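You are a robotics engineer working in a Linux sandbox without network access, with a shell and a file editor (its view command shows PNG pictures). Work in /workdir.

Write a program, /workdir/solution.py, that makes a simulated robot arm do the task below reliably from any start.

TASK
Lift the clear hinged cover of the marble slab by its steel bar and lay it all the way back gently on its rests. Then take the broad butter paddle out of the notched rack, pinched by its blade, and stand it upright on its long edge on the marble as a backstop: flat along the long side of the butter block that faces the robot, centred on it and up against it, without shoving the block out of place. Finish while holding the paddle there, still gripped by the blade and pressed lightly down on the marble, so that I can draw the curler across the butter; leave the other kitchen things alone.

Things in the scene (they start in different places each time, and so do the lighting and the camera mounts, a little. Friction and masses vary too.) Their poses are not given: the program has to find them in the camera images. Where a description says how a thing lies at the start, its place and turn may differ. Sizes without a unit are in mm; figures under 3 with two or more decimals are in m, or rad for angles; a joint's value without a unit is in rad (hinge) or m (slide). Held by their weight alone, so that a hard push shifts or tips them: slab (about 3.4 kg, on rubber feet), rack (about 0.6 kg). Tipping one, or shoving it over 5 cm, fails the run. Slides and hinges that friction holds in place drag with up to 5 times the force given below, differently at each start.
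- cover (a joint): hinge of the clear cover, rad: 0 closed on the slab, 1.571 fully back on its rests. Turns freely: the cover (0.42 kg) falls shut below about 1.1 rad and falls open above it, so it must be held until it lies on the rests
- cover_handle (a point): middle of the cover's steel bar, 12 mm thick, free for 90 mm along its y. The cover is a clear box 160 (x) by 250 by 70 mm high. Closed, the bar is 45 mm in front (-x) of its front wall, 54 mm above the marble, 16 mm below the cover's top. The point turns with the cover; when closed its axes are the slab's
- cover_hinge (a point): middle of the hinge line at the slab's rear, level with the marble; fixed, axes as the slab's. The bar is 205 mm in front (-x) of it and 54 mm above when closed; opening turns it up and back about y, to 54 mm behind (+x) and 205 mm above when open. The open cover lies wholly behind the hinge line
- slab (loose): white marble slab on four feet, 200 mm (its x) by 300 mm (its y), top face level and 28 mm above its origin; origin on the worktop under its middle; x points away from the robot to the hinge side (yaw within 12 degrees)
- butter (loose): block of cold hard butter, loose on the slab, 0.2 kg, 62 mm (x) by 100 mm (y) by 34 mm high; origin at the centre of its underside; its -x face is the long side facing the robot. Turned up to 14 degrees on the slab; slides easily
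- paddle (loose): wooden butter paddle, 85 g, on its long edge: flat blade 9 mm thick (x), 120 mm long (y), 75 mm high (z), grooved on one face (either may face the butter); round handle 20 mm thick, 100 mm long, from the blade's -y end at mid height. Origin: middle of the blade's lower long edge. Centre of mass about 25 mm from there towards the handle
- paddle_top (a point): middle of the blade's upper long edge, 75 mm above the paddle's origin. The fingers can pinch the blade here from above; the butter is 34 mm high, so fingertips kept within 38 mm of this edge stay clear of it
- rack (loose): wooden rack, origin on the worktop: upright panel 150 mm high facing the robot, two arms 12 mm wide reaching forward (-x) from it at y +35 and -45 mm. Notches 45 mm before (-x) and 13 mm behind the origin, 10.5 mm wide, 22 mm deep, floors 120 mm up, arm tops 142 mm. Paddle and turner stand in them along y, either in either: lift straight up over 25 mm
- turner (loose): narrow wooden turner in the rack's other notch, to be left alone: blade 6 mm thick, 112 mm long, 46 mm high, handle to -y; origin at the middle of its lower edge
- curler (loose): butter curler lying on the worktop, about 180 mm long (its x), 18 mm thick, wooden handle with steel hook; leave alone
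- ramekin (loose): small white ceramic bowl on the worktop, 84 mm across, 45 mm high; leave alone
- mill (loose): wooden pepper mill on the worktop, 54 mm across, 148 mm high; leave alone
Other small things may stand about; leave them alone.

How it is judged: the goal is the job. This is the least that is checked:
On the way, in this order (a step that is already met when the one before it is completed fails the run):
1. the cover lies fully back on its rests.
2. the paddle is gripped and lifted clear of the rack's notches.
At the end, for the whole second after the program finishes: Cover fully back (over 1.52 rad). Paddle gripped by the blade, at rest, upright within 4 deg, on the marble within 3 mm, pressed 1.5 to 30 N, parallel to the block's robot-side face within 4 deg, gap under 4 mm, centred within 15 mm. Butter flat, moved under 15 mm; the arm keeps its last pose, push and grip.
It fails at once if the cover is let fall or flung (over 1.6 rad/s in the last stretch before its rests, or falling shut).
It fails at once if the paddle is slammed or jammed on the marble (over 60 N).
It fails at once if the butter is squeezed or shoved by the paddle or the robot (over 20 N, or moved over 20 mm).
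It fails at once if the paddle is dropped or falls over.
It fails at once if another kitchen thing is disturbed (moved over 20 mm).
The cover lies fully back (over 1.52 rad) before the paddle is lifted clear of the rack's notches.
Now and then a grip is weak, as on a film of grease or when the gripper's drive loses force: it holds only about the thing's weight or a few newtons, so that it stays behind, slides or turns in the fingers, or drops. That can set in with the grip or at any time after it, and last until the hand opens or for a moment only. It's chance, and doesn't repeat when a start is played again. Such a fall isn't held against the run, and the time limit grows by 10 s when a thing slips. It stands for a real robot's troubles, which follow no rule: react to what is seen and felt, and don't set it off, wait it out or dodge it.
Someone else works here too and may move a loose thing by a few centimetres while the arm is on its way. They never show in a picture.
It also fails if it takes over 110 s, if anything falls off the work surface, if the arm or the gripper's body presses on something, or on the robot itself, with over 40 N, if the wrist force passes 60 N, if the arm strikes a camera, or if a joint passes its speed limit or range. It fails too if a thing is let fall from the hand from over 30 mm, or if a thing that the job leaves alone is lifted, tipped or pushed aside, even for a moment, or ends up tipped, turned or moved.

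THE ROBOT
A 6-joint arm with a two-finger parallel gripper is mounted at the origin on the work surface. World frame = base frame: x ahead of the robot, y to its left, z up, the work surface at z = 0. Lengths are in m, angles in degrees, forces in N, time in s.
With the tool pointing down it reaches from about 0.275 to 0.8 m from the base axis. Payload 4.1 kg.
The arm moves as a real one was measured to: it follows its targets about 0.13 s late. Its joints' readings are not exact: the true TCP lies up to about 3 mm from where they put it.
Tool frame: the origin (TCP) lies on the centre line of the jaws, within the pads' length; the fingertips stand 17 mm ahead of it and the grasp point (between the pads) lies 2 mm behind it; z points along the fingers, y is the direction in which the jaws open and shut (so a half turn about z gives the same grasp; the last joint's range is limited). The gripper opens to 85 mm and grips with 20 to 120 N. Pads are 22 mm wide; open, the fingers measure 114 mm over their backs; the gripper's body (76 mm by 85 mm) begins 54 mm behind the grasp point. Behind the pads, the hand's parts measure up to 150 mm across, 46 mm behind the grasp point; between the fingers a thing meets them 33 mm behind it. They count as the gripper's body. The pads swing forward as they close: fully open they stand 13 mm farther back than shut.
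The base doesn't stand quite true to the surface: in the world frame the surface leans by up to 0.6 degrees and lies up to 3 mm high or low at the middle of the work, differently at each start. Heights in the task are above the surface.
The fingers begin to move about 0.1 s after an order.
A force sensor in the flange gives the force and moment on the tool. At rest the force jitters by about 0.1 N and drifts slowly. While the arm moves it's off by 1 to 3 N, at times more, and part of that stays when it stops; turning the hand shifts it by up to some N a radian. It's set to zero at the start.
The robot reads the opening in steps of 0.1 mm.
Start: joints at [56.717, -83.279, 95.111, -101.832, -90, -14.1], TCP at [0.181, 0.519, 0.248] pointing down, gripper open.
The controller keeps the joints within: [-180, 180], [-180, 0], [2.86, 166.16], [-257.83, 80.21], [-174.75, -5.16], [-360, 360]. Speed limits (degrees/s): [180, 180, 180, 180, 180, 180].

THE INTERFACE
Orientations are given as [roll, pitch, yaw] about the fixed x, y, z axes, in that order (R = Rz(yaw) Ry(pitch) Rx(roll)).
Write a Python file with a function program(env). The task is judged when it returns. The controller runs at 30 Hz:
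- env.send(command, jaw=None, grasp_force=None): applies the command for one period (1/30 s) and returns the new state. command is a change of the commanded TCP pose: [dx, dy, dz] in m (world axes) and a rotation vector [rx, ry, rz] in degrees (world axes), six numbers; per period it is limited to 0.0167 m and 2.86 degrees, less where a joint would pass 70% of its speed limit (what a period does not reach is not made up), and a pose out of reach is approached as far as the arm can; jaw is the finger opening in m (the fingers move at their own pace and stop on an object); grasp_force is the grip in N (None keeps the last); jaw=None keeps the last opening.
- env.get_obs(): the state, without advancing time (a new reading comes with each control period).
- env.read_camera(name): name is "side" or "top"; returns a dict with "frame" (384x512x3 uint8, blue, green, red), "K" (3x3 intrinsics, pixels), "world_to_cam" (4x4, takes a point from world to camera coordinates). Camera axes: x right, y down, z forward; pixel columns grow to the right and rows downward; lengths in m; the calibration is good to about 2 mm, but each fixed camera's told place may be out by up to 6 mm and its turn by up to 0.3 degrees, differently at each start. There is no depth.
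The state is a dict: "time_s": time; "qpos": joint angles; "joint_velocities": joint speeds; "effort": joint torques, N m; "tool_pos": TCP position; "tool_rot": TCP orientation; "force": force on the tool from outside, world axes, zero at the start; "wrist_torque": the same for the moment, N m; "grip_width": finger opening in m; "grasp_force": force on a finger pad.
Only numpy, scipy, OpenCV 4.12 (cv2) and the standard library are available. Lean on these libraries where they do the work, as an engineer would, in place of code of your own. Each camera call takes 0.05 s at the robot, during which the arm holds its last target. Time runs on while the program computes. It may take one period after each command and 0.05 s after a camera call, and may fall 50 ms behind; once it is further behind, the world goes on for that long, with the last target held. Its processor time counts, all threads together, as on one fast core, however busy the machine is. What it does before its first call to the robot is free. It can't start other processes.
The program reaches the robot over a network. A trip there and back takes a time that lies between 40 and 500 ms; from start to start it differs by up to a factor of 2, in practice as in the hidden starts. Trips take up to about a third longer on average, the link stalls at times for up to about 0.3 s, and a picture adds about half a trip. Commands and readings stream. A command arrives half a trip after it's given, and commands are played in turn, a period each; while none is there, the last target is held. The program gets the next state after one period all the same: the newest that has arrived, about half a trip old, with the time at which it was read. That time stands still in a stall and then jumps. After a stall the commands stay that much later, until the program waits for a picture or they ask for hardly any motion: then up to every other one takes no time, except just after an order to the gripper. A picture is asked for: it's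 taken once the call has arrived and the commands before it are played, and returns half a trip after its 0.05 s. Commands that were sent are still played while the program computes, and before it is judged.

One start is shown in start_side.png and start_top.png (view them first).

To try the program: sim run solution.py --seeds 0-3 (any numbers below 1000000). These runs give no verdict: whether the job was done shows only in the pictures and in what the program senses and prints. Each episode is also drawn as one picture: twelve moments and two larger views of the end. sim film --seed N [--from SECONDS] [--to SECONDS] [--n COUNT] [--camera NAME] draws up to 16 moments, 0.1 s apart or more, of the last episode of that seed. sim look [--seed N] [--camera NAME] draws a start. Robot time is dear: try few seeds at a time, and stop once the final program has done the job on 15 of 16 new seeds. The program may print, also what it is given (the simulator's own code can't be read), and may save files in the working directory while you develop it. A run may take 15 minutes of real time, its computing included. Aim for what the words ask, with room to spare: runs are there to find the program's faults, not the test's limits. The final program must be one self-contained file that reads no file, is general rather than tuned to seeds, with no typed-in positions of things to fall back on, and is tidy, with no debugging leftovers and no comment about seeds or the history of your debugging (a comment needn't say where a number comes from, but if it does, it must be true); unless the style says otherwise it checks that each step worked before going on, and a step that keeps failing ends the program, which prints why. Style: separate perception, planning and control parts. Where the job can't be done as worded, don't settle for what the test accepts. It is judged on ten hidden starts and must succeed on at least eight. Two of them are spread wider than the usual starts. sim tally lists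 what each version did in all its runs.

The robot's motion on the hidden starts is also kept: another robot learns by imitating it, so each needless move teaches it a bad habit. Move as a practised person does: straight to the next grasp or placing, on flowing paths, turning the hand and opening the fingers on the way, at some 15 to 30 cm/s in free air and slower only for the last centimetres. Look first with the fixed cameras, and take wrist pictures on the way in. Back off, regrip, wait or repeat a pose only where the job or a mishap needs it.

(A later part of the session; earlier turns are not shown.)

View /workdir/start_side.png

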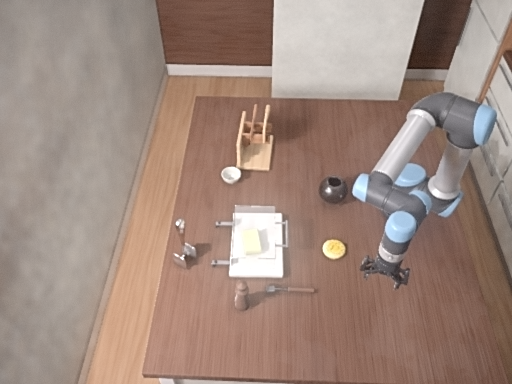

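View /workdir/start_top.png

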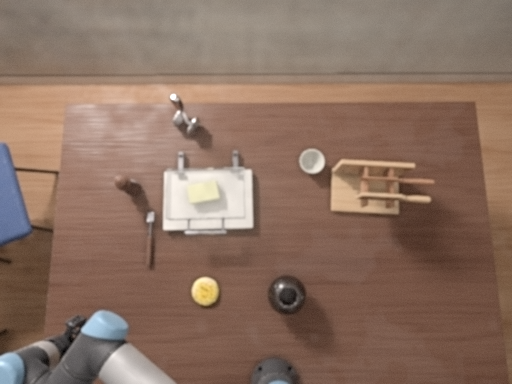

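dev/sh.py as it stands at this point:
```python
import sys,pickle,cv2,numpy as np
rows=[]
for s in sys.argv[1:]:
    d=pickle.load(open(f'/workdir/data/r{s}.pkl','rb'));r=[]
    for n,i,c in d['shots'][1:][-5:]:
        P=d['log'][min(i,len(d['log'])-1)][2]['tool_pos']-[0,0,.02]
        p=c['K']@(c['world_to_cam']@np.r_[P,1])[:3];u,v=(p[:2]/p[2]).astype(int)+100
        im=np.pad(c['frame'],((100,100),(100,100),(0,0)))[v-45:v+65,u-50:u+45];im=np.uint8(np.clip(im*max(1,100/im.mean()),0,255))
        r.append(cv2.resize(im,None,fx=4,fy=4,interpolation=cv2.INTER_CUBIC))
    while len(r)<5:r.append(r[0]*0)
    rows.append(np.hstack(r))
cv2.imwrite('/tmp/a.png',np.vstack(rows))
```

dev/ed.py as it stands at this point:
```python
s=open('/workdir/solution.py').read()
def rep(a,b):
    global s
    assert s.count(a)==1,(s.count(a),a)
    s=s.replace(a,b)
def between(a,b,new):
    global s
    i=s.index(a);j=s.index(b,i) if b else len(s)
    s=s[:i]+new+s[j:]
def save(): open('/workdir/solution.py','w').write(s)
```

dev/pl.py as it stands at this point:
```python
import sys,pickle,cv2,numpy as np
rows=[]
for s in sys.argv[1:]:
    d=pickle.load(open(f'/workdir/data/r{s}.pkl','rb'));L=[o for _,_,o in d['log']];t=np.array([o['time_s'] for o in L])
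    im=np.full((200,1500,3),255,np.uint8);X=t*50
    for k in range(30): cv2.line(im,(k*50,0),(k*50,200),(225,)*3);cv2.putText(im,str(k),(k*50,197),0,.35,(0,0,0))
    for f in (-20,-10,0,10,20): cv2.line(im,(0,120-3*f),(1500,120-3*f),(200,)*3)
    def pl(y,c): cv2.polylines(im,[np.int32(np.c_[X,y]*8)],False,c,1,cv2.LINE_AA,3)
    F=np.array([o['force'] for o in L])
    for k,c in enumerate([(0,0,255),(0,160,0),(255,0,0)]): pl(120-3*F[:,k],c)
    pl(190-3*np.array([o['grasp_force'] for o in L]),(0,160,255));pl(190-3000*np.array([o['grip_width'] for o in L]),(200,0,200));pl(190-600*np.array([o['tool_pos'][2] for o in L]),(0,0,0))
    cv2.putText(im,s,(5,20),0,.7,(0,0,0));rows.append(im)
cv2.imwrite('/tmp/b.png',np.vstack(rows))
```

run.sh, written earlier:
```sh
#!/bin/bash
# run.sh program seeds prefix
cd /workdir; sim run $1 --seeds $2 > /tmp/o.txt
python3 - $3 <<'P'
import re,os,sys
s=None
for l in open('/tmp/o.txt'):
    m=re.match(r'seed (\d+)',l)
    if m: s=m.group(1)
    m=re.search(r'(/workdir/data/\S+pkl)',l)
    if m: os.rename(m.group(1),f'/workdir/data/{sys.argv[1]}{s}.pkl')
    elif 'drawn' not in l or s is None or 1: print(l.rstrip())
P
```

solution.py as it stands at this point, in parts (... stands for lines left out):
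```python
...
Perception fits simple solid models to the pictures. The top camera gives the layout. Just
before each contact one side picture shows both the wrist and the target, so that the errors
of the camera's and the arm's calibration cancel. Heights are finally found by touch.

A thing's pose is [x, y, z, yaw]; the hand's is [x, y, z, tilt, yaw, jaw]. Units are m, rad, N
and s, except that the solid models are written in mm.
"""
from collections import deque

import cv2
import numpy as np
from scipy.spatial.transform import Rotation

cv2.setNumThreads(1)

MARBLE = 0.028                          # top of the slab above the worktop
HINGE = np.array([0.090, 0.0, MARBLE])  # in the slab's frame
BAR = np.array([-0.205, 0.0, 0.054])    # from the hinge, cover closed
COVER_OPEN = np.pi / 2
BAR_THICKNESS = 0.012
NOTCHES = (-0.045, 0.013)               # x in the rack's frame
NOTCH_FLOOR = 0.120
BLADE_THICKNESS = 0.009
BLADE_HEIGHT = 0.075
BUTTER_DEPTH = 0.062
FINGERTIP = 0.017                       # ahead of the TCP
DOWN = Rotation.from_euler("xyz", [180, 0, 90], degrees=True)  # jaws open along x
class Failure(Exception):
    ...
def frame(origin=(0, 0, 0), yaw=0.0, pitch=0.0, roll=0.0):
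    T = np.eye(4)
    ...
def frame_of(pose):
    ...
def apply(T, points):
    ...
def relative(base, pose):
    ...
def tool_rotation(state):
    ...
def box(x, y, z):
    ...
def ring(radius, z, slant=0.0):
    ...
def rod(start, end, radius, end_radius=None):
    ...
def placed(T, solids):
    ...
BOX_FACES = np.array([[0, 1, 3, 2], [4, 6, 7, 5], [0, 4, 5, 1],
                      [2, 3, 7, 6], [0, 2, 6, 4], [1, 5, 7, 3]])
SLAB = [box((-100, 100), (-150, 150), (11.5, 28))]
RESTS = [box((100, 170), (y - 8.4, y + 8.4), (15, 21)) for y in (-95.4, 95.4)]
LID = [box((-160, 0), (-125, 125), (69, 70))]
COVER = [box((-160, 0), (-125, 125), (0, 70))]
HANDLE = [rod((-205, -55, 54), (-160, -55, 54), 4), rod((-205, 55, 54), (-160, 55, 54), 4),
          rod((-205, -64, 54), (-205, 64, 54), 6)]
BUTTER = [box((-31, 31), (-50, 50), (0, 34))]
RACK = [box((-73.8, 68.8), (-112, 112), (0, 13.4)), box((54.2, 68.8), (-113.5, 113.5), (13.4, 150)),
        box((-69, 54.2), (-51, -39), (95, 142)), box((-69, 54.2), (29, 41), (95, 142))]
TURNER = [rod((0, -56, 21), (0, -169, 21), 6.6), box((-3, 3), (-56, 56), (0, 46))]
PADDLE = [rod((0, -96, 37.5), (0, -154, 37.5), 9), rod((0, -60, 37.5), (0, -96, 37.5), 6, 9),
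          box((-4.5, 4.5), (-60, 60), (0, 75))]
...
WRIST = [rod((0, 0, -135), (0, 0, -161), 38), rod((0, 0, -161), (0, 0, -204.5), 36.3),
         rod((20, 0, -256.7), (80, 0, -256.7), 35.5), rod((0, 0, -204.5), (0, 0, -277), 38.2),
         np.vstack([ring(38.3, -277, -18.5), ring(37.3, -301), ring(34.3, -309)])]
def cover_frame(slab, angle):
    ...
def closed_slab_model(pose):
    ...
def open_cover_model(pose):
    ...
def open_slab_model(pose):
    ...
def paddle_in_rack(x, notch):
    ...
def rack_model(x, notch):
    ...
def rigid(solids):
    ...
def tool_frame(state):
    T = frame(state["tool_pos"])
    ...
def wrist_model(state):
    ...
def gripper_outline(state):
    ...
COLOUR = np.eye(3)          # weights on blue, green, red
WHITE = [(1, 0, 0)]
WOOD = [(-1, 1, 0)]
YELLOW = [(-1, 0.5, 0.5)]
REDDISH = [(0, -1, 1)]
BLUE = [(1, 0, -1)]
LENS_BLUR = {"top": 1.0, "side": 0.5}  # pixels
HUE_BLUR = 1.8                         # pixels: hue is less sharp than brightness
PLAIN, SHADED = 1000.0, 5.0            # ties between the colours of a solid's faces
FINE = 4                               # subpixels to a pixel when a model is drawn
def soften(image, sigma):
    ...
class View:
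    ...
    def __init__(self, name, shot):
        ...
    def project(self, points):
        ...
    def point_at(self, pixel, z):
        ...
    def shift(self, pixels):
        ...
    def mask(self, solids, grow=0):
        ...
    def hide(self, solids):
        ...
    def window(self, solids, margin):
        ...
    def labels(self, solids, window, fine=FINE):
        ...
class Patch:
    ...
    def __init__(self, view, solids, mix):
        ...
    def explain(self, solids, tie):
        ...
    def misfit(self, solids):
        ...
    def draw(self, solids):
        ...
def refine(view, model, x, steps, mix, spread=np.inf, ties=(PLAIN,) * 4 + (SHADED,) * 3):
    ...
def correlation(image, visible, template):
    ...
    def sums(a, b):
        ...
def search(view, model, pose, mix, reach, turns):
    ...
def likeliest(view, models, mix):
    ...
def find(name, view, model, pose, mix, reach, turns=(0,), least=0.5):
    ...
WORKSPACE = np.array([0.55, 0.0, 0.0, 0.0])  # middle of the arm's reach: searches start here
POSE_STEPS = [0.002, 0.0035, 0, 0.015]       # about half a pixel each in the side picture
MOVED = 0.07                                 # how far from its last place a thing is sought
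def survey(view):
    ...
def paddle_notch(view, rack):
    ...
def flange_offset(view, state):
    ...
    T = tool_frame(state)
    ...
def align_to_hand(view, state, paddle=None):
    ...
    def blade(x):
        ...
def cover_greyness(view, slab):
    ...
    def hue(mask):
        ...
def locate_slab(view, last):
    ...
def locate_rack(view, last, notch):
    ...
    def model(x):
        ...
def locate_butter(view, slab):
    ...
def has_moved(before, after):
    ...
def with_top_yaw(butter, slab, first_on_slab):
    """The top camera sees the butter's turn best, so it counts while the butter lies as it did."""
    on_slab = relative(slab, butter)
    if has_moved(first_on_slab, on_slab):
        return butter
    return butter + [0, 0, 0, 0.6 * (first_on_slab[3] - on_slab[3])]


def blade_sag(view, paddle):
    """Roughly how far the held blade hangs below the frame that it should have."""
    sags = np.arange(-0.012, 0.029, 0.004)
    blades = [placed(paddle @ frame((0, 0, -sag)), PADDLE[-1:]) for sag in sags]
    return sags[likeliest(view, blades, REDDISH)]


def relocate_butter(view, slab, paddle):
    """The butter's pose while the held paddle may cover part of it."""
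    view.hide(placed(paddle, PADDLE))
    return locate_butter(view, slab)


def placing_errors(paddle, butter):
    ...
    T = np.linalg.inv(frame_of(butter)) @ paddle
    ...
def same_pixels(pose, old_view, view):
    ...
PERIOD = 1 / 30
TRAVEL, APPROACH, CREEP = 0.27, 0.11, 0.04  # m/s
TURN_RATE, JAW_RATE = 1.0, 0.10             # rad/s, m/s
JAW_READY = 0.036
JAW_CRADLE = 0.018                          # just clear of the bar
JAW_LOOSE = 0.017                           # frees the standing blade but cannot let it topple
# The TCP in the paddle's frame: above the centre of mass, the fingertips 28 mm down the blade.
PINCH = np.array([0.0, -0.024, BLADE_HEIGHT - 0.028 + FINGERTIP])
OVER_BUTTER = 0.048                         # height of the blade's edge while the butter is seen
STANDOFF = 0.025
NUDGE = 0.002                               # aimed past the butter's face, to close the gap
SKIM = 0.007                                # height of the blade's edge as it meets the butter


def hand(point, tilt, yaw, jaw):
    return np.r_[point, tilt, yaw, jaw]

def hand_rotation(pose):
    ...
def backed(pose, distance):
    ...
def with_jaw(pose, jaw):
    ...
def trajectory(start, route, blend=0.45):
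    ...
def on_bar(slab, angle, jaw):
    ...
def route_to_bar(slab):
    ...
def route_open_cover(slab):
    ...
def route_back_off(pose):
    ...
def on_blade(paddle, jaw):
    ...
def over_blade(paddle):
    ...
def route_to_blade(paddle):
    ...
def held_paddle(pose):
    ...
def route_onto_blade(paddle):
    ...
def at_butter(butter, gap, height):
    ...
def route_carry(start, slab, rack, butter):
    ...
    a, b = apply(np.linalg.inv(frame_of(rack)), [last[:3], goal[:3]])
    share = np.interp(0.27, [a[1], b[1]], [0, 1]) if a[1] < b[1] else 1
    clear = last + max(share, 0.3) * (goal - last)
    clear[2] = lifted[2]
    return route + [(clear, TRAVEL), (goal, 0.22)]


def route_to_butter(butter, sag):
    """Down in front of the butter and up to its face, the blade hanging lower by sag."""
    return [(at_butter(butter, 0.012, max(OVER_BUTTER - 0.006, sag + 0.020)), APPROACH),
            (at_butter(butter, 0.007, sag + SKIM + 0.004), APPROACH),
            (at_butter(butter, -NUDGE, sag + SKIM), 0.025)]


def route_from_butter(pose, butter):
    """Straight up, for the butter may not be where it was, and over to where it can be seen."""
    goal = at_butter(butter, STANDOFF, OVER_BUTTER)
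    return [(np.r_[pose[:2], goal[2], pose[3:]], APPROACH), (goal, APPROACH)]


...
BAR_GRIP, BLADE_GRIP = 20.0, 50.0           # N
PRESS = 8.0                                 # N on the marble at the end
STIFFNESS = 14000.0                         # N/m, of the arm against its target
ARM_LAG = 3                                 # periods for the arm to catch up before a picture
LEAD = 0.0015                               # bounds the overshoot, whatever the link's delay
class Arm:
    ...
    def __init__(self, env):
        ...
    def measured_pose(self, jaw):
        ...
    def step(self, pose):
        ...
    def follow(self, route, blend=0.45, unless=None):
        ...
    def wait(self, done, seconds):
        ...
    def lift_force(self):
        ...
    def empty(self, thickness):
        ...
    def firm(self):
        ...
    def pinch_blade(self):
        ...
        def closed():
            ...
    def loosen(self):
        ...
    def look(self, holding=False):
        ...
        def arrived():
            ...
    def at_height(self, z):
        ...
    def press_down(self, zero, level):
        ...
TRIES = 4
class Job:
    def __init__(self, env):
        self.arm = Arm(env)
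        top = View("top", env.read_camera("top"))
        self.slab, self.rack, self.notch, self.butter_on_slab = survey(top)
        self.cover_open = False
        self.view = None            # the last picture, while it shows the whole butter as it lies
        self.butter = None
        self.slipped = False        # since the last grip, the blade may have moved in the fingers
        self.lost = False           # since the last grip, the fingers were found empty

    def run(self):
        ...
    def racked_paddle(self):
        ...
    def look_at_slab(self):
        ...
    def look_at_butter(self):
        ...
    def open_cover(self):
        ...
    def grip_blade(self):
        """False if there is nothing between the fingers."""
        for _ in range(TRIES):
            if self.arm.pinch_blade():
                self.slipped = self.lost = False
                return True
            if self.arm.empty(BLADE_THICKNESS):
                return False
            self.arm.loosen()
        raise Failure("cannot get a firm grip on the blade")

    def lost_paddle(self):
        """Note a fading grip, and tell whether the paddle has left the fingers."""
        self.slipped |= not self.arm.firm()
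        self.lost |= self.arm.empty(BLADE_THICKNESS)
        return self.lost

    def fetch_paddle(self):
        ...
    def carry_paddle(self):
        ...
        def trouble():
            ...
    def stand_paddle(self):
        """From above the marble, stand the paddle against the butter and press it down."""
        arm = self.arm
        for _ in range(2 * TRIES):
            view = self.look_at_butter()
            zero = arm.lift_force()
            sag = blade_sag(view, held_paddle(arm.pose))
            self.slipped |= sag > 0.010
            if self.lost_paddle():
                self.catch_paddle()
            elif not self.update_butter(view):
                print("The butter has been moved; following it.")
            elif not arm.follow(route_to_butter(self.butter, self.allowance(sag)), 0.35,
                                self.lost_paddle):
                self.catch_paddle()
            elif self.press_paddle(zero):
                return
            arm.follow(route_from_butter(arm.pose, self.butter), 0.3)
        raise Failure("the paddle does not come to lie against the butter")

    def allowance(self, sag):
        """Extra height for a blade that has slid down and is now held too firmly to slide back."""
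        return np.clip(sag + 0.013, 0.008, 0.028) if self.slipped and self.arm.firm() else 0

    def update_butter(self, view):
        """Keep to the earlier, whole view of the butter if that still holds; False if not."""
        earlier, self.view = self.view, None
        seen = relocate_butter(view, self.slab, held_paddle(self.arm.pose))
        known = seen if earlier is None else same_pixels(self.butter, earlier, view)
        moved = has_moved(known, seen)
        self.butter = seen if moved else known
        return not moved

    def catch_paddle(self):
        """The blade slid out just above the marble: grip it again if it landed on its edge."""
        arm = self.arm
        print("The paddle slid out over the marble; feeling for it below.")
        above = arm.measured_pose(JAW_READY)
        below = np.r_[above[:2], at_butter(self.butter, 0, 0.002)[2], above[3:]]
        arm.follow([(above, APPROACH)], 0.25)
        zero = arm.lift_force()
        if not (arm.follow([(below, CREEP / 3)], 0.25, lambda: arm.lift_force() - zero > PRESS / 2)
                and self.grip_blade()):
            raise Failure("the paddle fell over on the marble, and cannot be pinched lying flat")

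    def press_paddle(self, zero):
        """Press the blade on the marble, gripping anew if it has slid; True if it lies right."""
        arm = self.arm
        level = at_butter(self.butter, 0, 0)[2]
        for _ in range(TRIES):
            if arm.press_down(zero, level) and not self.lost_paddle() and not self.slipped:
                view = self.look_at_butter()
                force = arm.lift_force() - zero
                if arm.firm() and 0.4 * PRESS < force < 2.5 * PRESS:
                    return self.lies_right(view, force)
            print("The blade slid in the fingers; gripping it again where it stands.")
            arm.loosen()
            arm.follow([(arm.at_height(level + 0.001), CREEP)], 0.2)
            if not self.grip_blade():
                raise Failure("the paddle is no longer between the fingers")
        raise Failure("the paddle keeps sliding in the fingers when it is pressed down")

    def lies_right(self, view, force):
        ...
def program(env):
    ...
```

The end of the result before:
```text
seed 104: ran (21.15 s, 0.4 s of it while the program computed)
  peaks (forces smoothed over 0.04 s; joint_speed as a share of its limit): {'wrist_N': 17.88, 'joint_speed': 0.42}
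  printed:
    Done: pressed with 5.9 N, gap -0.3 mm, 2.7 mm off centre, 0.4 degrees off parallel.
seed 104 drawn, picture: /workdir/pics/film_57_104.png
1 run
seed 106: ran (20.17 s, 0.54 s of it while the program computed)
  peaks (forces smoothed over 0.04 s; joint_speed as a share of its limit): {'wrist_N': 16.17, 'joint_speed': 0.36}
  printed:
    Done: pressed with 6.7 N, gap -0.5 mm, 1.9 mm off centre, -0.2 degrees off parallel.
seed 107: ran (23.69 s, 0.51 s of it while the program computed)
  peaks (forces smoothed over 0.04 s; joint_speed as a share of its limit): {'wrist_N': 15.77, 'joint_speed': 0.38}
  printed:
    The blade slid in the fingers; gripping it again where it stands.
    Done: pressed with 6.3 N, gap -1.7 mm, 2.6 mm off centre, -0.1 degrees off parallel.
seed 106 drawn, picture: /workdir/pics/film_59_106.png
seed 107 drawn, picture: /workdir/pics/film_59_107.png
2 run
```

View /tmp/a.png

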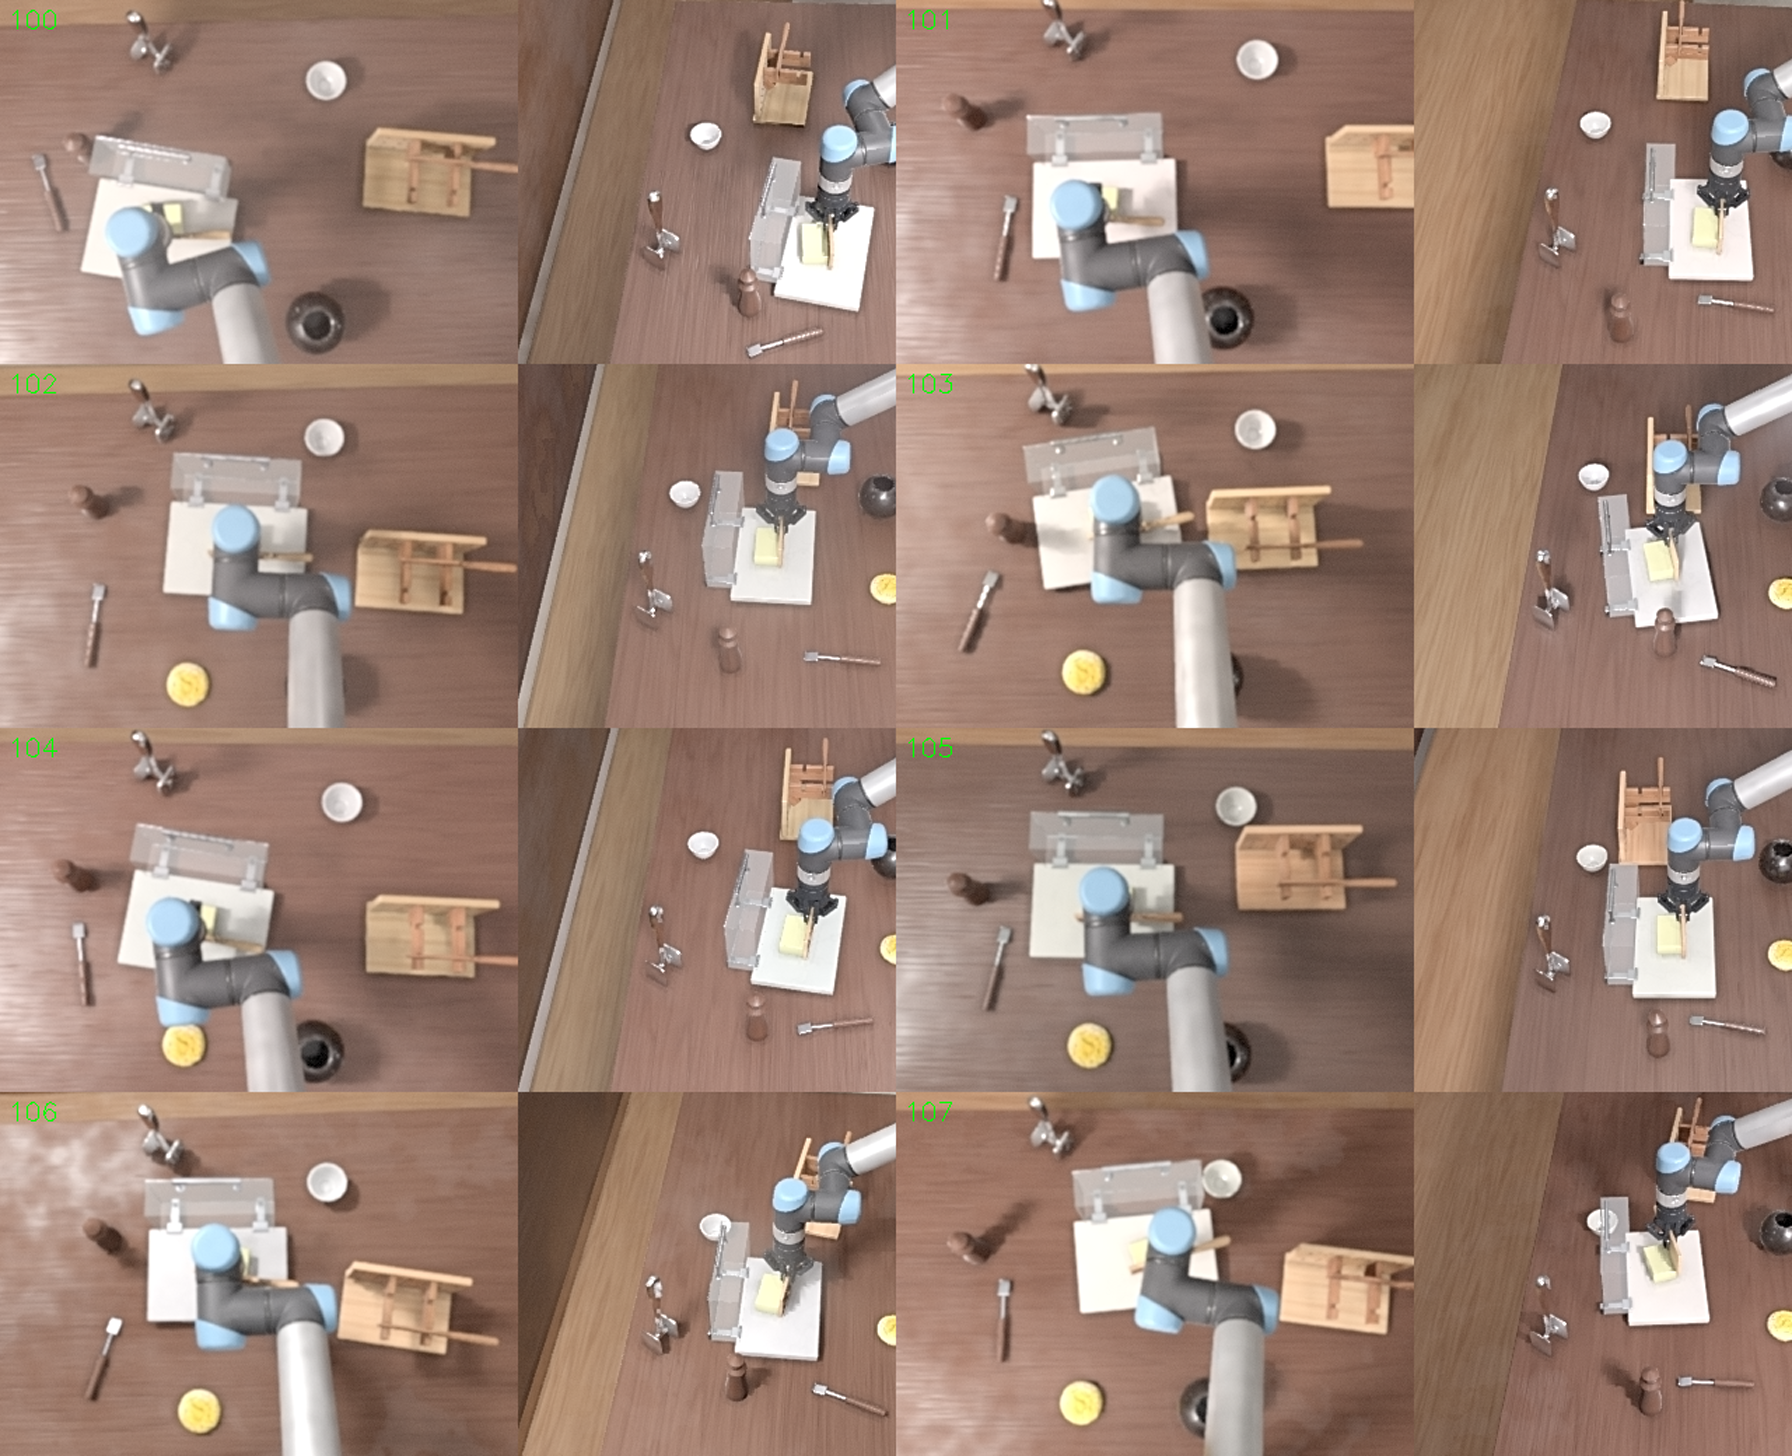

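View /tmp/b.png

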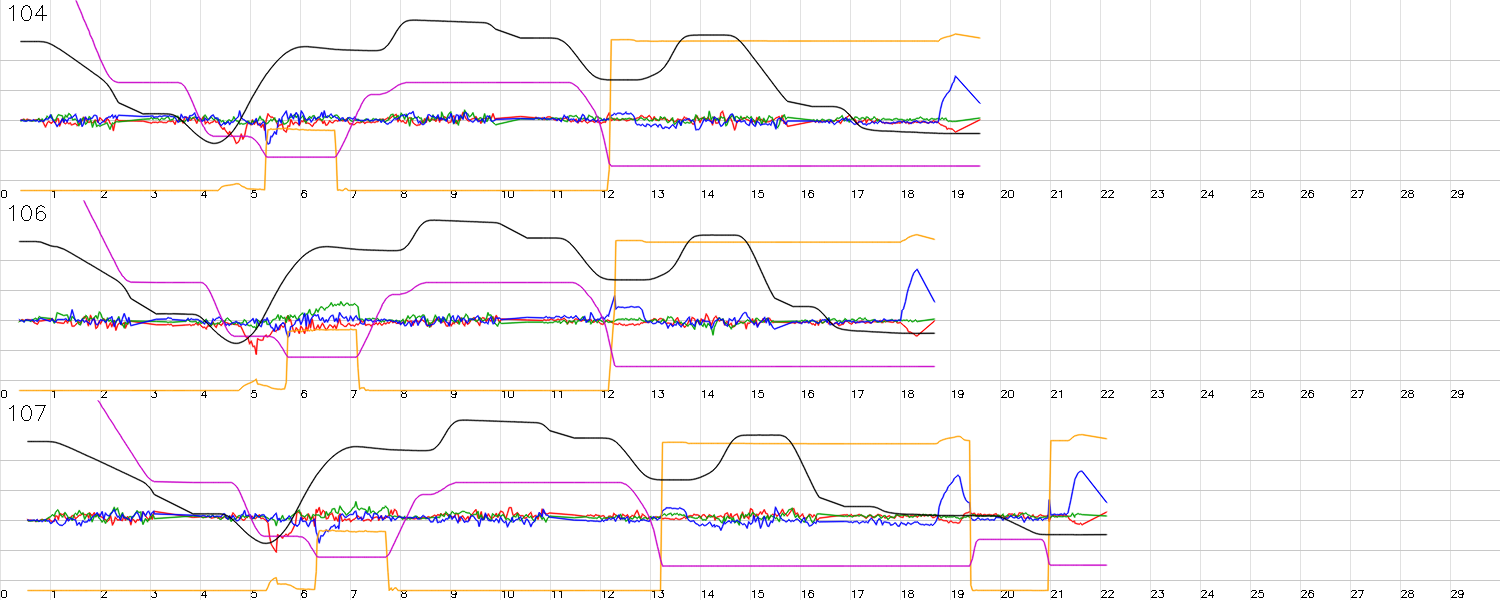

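```bash
cd /workdir/dev; python3 sh.py 107; cat > t13.py <<'E'
import sys,pickle,time;sys.path.insert(0,'/workdir')
from solution import *
from multiprocessing import Pool
np.set_printoptions(precision=0,suppress=True,linewidth=190,floatmode='fixed')
def one(s):
  d=pickle.load(open(f'/workdir/data/r{s}.pkl','rb'));top=View('top',d['shots'][0][2]);sl,r,n,_=survey(top)
  k=next(k for k in range(3,len(d['shots'])) if d['log'][d['shots'][k][1]][2]['tool_pos'][2]<.15 and d['log'][d['shots'][k][1]][2]['grip_width']<.01)
  _,i,c=d['shots'][k];o=d['log'][i][2];v=View('side',c);P=held_paddle(np.r_[o['tool_pos'],0,np.radians(o['tool_rot'][2]-90),0]);align_to_hand(v,o,P);sl,_=locate_slab(v,sl);v.hide(open_cover_model(sl))
  sags=np.arange(-0.012, 0.029, 0.004);B=[placed(P@frame((0,0,-z)),PADDLE[-1:]) for z in sags];out=[]
  for mode in (0,1):
    if mode: v.free*=cv2.erode(np.uint8(v.mask(rigid([box((-100,100),(-150,150),(27,28))])(sl))),np.ones((7,7),np.uint8))
    out+=[sags[likeliest(v,B,m)]*1000 for m in (REDDISH,WHITE)]
  L=[o for _,_,o in d['log'][i:]];z=next((o['tool_pos'][2] for o in L[20:] if o['force'][2]-L[0]['force'][2]>3.5),0)
  return s,np.array(out),'contact %.0f'%(z*1000-92)
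for r in Pool(4).map(one,sys.argv[1:]): print(*r)
E
OPENBLAS_NUM_THREADS=1 python3 t13.py $(seq 0 19) 104 106 107
```

View /tmp/a.png

```text
0 [-8. -8. -8. -8.] contact 2
1 [-12.  -8. -12. -12.] contact 0
2 [ 0. -4.  0. -4.] contact 3
3 [ 0. -4.  0. -4.] contact 1
4 [-8. -8. -8. -8.] contact -0
5 [0. 8. 0. 8.] contact 5
6 [-12.  -4. -12.  -4.] contact 2
7 [-8. -8. -8. -8.] contact 5
8 [ 0. -4.  0. -4.] contact 0
9 [  4. -12.   0. -12.] contact 6
10 [-8.  0. -8.  0.] contact 2
11 [ 0. 12.  0. 12.] contact -1
12 [0. 8. 0. 8.] contact -1
13 [-8.  4. -8.  4.] contact 2
14 [ -4. -12.  -4. -12.] contact -1
15 [-8.  4. -8.  4.] contact 4
16 [-12.   4.  -4.  -4.] contact -1
17 [-8. -8. -8. -8.] contact 5
18 [-4.  8. -4.  8.] contact 10
19 [0. 4. 0. 4.] contact 2
104 [-4.  0. -4.  0.] contact 3
106 [-4.  8. -4.  8.] contact 3
107 [28.  0.  4. -4.] contact 33
```

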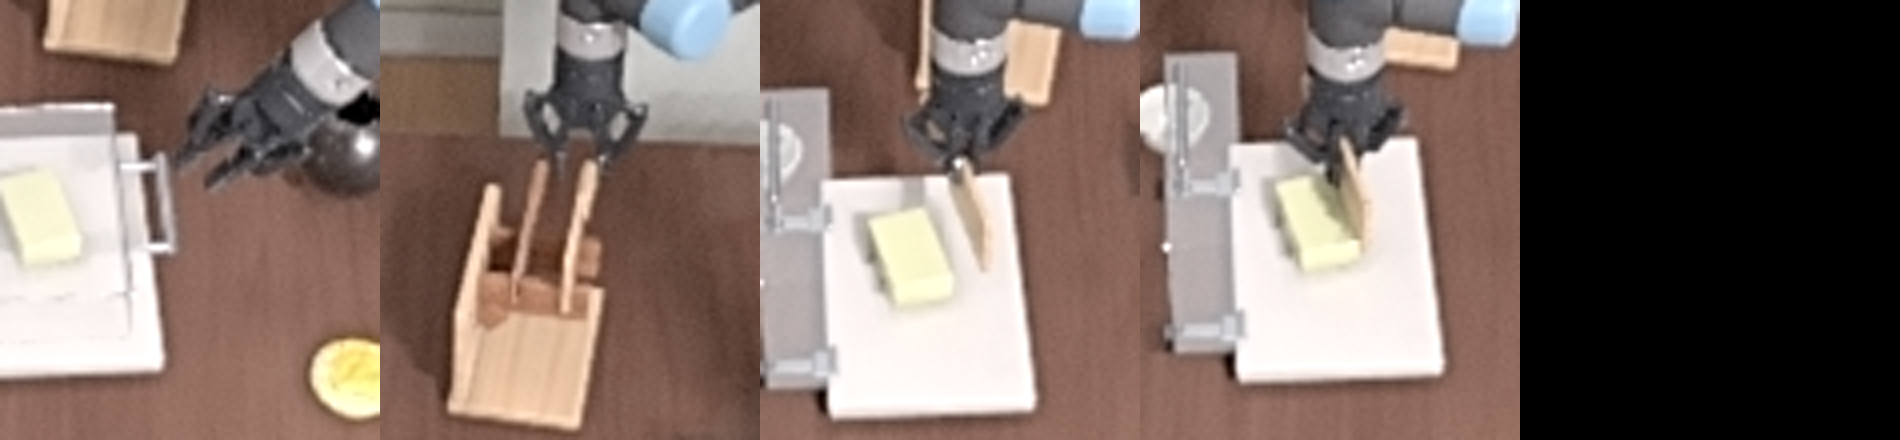

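```bash
cd /workdir/dev; python3 - <<'E'
import pickle,numpy as np
for s in list(range(8,20))+[104,106,107]:
    d=pickle.load(open(f'../data/r{s}.pkl','rb'));L=[o for _,_,o in d['log']];g=np.array([o['grasp_force'] for o in L])
    h=next(i for _,i,_ in d['shots'][3:] if L[i]['tool_pos'][2]<.15 and L[i]['grip_width']<.01)
    j=max(i for i in range(h) if L[i]['grip_width']>.0105)+2
    print(s,round(g[h+1]-np.median(g[j:j+15]),1),end='; ')
from ed import *
between("def blade_sag","def relocate_butter",'''def blade_sag(view, slab, paddle):
    """Roughly how far the held blade hangs below its frame, as seen against the marble."""
    marble = view.mask(placed(frame_of(slab), [box((-88, 88), (-130, 130), (27, 28))]))
    view = copy(view)
    view.free = view.free * marble
    sags = np.arange(-0.012, 0.029, 0.004)
    blades = [placed(paddle @ frame((0, 0, -sag)), PADDLE[-1:]) for sag in sags]
    return np.mean([sags[likeliest(view, blades, mix)] for mix in (REDDISH, WHITE)])


''')
rep("from collections import deque\n","from collections import deque\nfrom copy import copy\n")
between("def route_to_butter","def route_from_butter",'''def route_beside_butter(butter, height):
    """Down in front of the butter, clear of its face."""
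    return [(at_butter(butter, 0.012, max(OVER_BUTTER - 0.006, height)), APPROACH),
            (at_butter(butter, CLEARANCE, height), APPROACH)]


def route_to_butter(butter):
    return route_beside_butter(butter, SKIM + 0.004) + [(at_butter(butter, -NUDGE, SKIM), 0.025)]


def route_along_marble(butter):
    """For a blade that stands beside the butter: just off the marble and up to the face."""
    return [(at_butter(butter, CLEARANCE, 0.004), 0.025), (at_butter(butter, -NUDGE, 0.004), 0.025)]


''')
rep("STANDOFF = 0.025\n","STANDOFF, CLEARANCE = 0.025, 0.007          # from the butter's face: while looking, while lowering\n")
rep('''                self.slipped = self.lost = False
''','''                self.slipped = self.lost = False
                self.pad_forces = []
''')
rep('''were found empty
''','''were found empty
        self.pad_forces = []        # readings since the last grip
''')
rep('''        self.slipped |= not self.arm.firm()
''','''        self.pad_forces.append(self.arm.state["grasp_force"])
        self.slipped |= not self.arm.firm()
''')
between("            sag = blade_sag(view","    def update_butter",'''            sag = blade_sag(view, self.slab, held_paddle(arm.pose))
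            if self.lost_paddle():
                self.catch_paddle()
            elif not self.update_butter(view):
                print("The butter has been moved; following it.")
            elif not self.approach_butter(sag, zero):
                self.catch_paddle()
            elif self.press_paddle(zero):
                return
            arm.follow(route_from_butter(arm.pose, self.butter), 0.3)
        raise Failure("the paddle does not come to lie against the butter")

    def approach_butter(self, sag, zero):
        """Bring the blade to the butter's face, just above the marble; False if it is lost."""
        arm = self.arm
        # A blade that has slid towards the fingertips leaves a higher force on the pads.
        self.slipped |= sag > 0.012 or self.pad_forces[-1] > np.median(self.pad_forces[:15]) + 3
        if not (self.slipped and arm.firm()):
            return arm.follow(route_to_butter(self.butter), 0.35, self.lost_paddle)
        # It hangs low by an uncertain amount and would not give way: feel for the marble first.
        height = SKIM + max(sag + 0.014, 0.010)
        if not arm.follow(route_beside_butter(self.butter, height), 0.35, self.lost_paddle):
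            return False
        arm.press_down(zero, self.level())
        self.regrip_standing()
        return arm.follow(route_along_marble(self.butter), 0.25, self.lost_paddle)

    def level(self):
        """The hand's height at which the blade should meet the marble."""
        return at_butter(self.butter, 0, 0)[2]

    def regrip_standing(self):
        print("The blade slid in the fingers; gripping it again where it stands.")
        self.arm.loosen()
        self.arm.follow([(self.arm.at_height(self.level() + 0.001), CREEP)], 0.2)
        if not self.grip_blade():
            raise Failure("the paddle is no longer between the fingers")

''')
rep("at_butter(self.butter, 0, 0.002)[2], above","self.level() + 0.001, above")
rep('''        level = at_butter(self.butter, 0, 0)[2]
''','')
rep("if arm.press_down(zero, level) and","if arm.press_down(zero, self.level()) and")
rep('''            print("The blade slid in the fingers; gripping it again where it stands.")
            arm.loosen()
            arm.follow([(arm.at_height(level + 0.001), CREEP)], 0.2)
            if not self.grip_blade():
                raise Failure("the paddle is no longer between the fingers")
''','''            self.regrip_standing()
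''')
save()
E
awk 'length>100' ../solution.py
cat > inject.py <<'E'

_inner = program
def program(env):
    G = globals(); f = blade_sag
    def a(*k):
        print('real sag', f(*k)); return .028
    G['blade_sag'] = a
    _inner(env)
E
cd ..; cat solution.py dev/inject.py dev/wrap.py > logged.py; dev/run.sh logged.py 107 r; cd dev; python3 pl.py 107
```

View /tmp/b.png

```text
8 -0.2; 9 4.8; 10 -0.0; 11 -0.2; 12 -0.3; 13 -0.0; 14 -0.1; 15 -0.2; 16 -0.4; 17 -1.7; 18 5.1; 19 -1.1; 104 -0.4; 106 -0.6; 107 -0.5; seed 107: ran (36.03 s, 0.35 s of it while the program computed)
  peaks (forces smoothed over 0.04 s; joint_speed as a share of its limit): {'wrist_N': 16.28, 'joint_speed': 0.38}
  printed:
      . locate_slab (array([0.589 , 0.0895, 0.    , 0.0948]), np.False_)
      . locate_slab (array([0.5878, 0.0907, 0.    , 0.0944]), np.True_)
      . has_moved (array([-0.0005,  0.0019, -0.    , -0.0374]), False)
      . locate_rack (array([ 0.5169, -0.3273,  0.    , -0.1308, -0.0033,  0.0058,  0.    ]), array([-0.001 ,  0.0054]))
    The grip faded while the paddle was still in the rack; gripping again.
      . blade_sag 0.002
    real sag 0.002
      . has_moved (array([ 0.0004,  0.0002,  0.    , -0.0352]), False)
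    The blade slid in the fingers; gripping it again where it stands.
    Done: pressed with 6.9 N, gap 2.5 mm, 2.1 mm off centre, 1.0 degrees off parallel.
seed 107 drawn, picture: /workdir/pics/film_60_107.png
1 run
```

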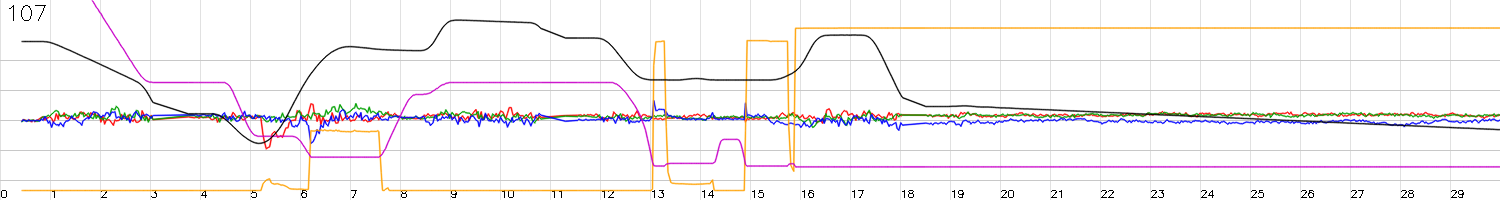

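```bash
cd /workdir && md5sum solution.py && wc -l solution.py && sim run solution.py --seeds 200-207 2>&1 | tail -80
```

```text
383743af5bcdf7164718f566e91fe676  solution.py
996 solution.py
seed 200: ran (21.22 s, 0.3 s of it while the program computed)
  peaks (forces smoothed over 0.04 s; joint_speed as a share of its limit): {'wrist_N': 17.54, 'joint_speed': 0.35}
  printed:
    Done: pressed with 5.6 N, gap -1.9 mm, 1.2 mm off centre, 0.5 degrees off parallel.
seed 201: ran (20.37 s, 0.41 s of it while the program computed)
  peaks (forces smoothed over 0.04 s; joint_speed as a share of its limit): {'wrist_N': 18.62, 'joint_speed': 0.4}
  printed:
    Done: pressed with 5.8 N, gap 0.2 mm, 3.1 mm off centre, 0.5 degrees off parallel.
seed 202: ran (20.9 s, 0.29 s of it while the program computed)
  peaks (forces smoothed over 0.04 s; joint_speed as a share of its limit): {'wrist_N': 23.74, 'joint_speed': 0.47}
  printed:
    Done: pressed with 7.5 N, gap -0.2 mm, 1.0 mm off centre, 0.2 degrees off parallel.
seed 203: ran (22.31 s, 0.5 s of it while the program computed)
  peaks (forces smoothed over 0.04 s; joint_speed as a share of its limit): {'wrist_N': 15.01, 'joint_speed': 0.42}
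  printed:
    Done: pressed with 5.7 N, gap 0.3 mm, 0.4 mm off centre, 0.7 degrees off parallel.
seed 204: ran (19.86 s, 0.54 s of it while the program computed)
  peaks (forces smoothed over 0.04 s; joint_speed as a share of its limit): {'wrist_N': 18.61, 'joint_speed': 0.46}
  printed:
    Done: pressed with 6.9 N, gap 1.2 mm, -1.2 mm off centre, -0.2 degrees off parallel.
seed 205: ran (22.87 s, 0.41 s of it while the program computed)
  peaks (forces smoothed over 0.04 s; joint_speed as a share of its limit): {'wrist_N': 16.5, 'joint_speed': 0.4}
  printed:
    The blade slid in the fingers; gripping it again where it stands.
    Done: pressed with 5.7 N, gap -1.2 mm, 1.2 mm off centre, 1.0 degrees off parallel.
seed 206: ran (20.37 s, 0.62 s of it while the program computed)
  peaks (forces smoothed over 0.04 s; joint_speed as a share of its limit): {'wrist_N': 15.53, 'joint_speed': 0.41}
  printed:
    Done: pressed with 6.8 N, gap 1.0 mm, 1.0 mm off centre, 0.4 degrees off parallel.
seed 207: ran (21.68 s, 0.47 s of it while the program computed)
  peaks (forces smoothed over 0.04 s; joint_speed as a share of its limit): {'wrist_N': 18.41, 'joint_speed': 0.41}
  printed:
    Done: pressed with 6.0 N, gap 2.5 mm, 2.0 mm off centre, 1.7 degrees off parallel.
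seed 200 drawn, picture: /workdir/pics/film_68_200.png
seed 201 drawn, picture: /workdir/pics/film_68_201.png
seed 202 drawn, picture: /workdir/pics/film_68_202.png
seed 203 drawn, picture: /workdir/pics/film_68_203.png
seed 204 drawn, picture: /workdir/pics/film_68_204.png
seed 205 drawn, picture: /workdir/pics/film_68_205.png
seed 206 drawn, picture: /workdir/pics/film_68_206.png
seed 207 drawn, picture: /workdir/pics/film_68_207.png
8 run
```

```bash
cd /workdir && cat > /tmp/mont.py <<'E'
import cv2,sys,glob,numpy as np
rows=[]
for s in sys.argv[1:]:
    f=sorted(glob.glob(f'/workdir/pics/film_*_{s}.png'),key=lambda p:int(p.split('_')[1]))[-1]
    im=cv2.imread(f)[675:]
    a=im[60:400,60:520]; b=im[60:400,660:1120]
    t=np.hstack([a,b]); cv2.putText(t,s,(5,20),0,0.7,(0,0,255),2); rows.append(t)
g=[np.hstack(rows[i:i+2]) for i in range(0,len(rows),2)]
cv2.imwrite('/tmp/m.png',np.vstack(g))
E
python3 /tmp/mont.py 200 201 202 203 204 205 206 207
```

View /tmp/m.png

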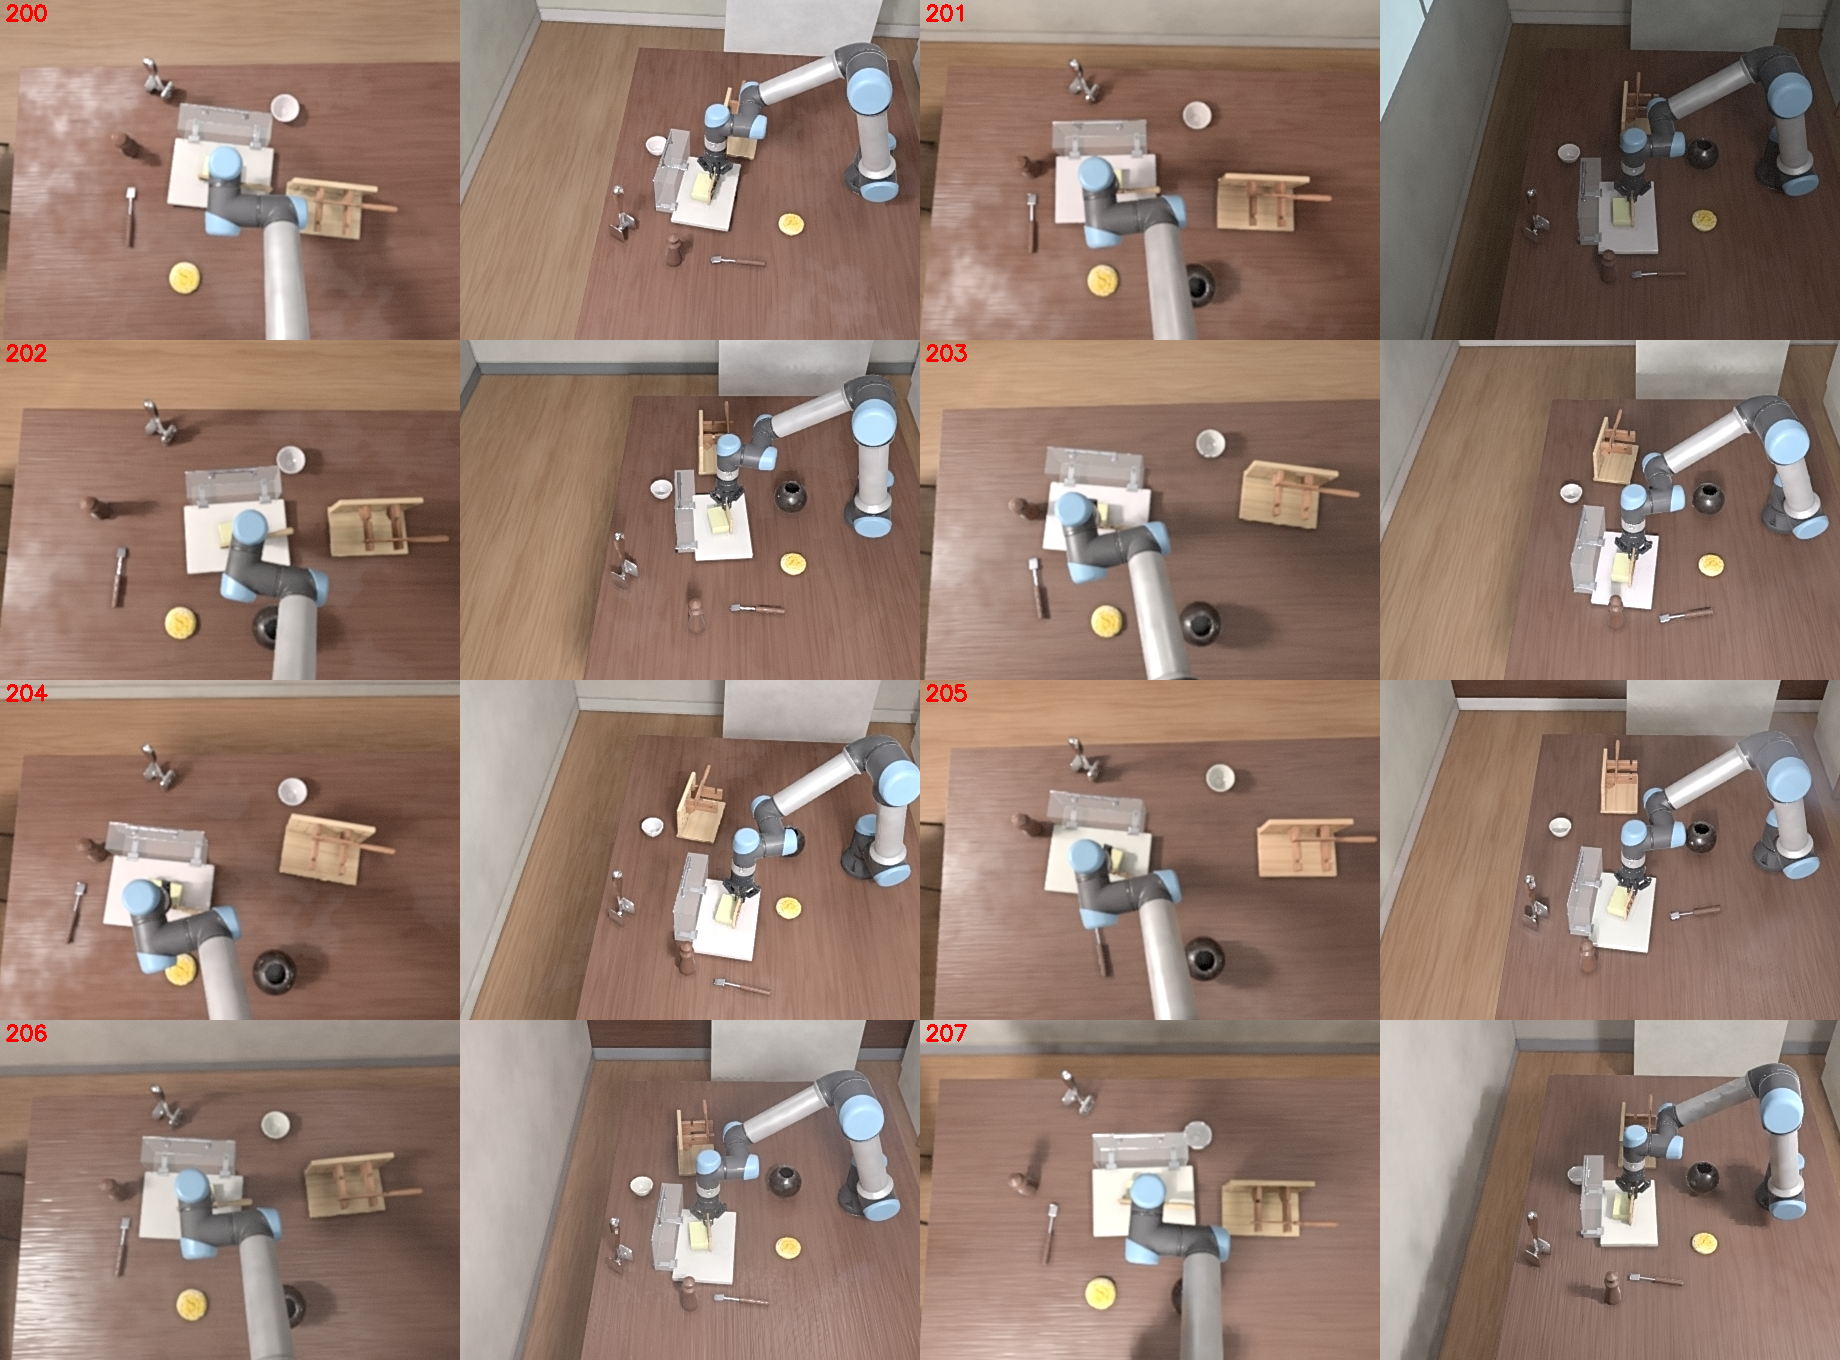

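```bash
cd /workdir && cat > /tmp/zoom.py <<'E'
import cv2,sys,glob,numpy as np
rows=[]
for s in sys.argv[1:]:
    f=sorted(glob.glob(f'/workdir/pics/film_*_{s}.png'),key=lambda p:int(p.split('_')[1]))[-1]
    im=cv2.imread(f)[675:]
    t=cv2.resize(im[205:325,860:970],None,fx=4,fy=4,interpolation=cv2.INTER_CUBIC)
    t=np.clip(t*(235/np.percentile(t,97)),0,255).astype(np.uint8)
    cv2.putText(t,s,(5,20),0,0.7,(0,0,255),2); rows.append(t)
g=[np.hstack(rows[i:i+4]) for i in range(0,len(rows),4)]
cv2.imwrite('/tmp/z.png',np.vstack(g))
E
python3 /tmp/zoom.py 200 201 202 203 204 205 206 207
```

View /tmp/z.png

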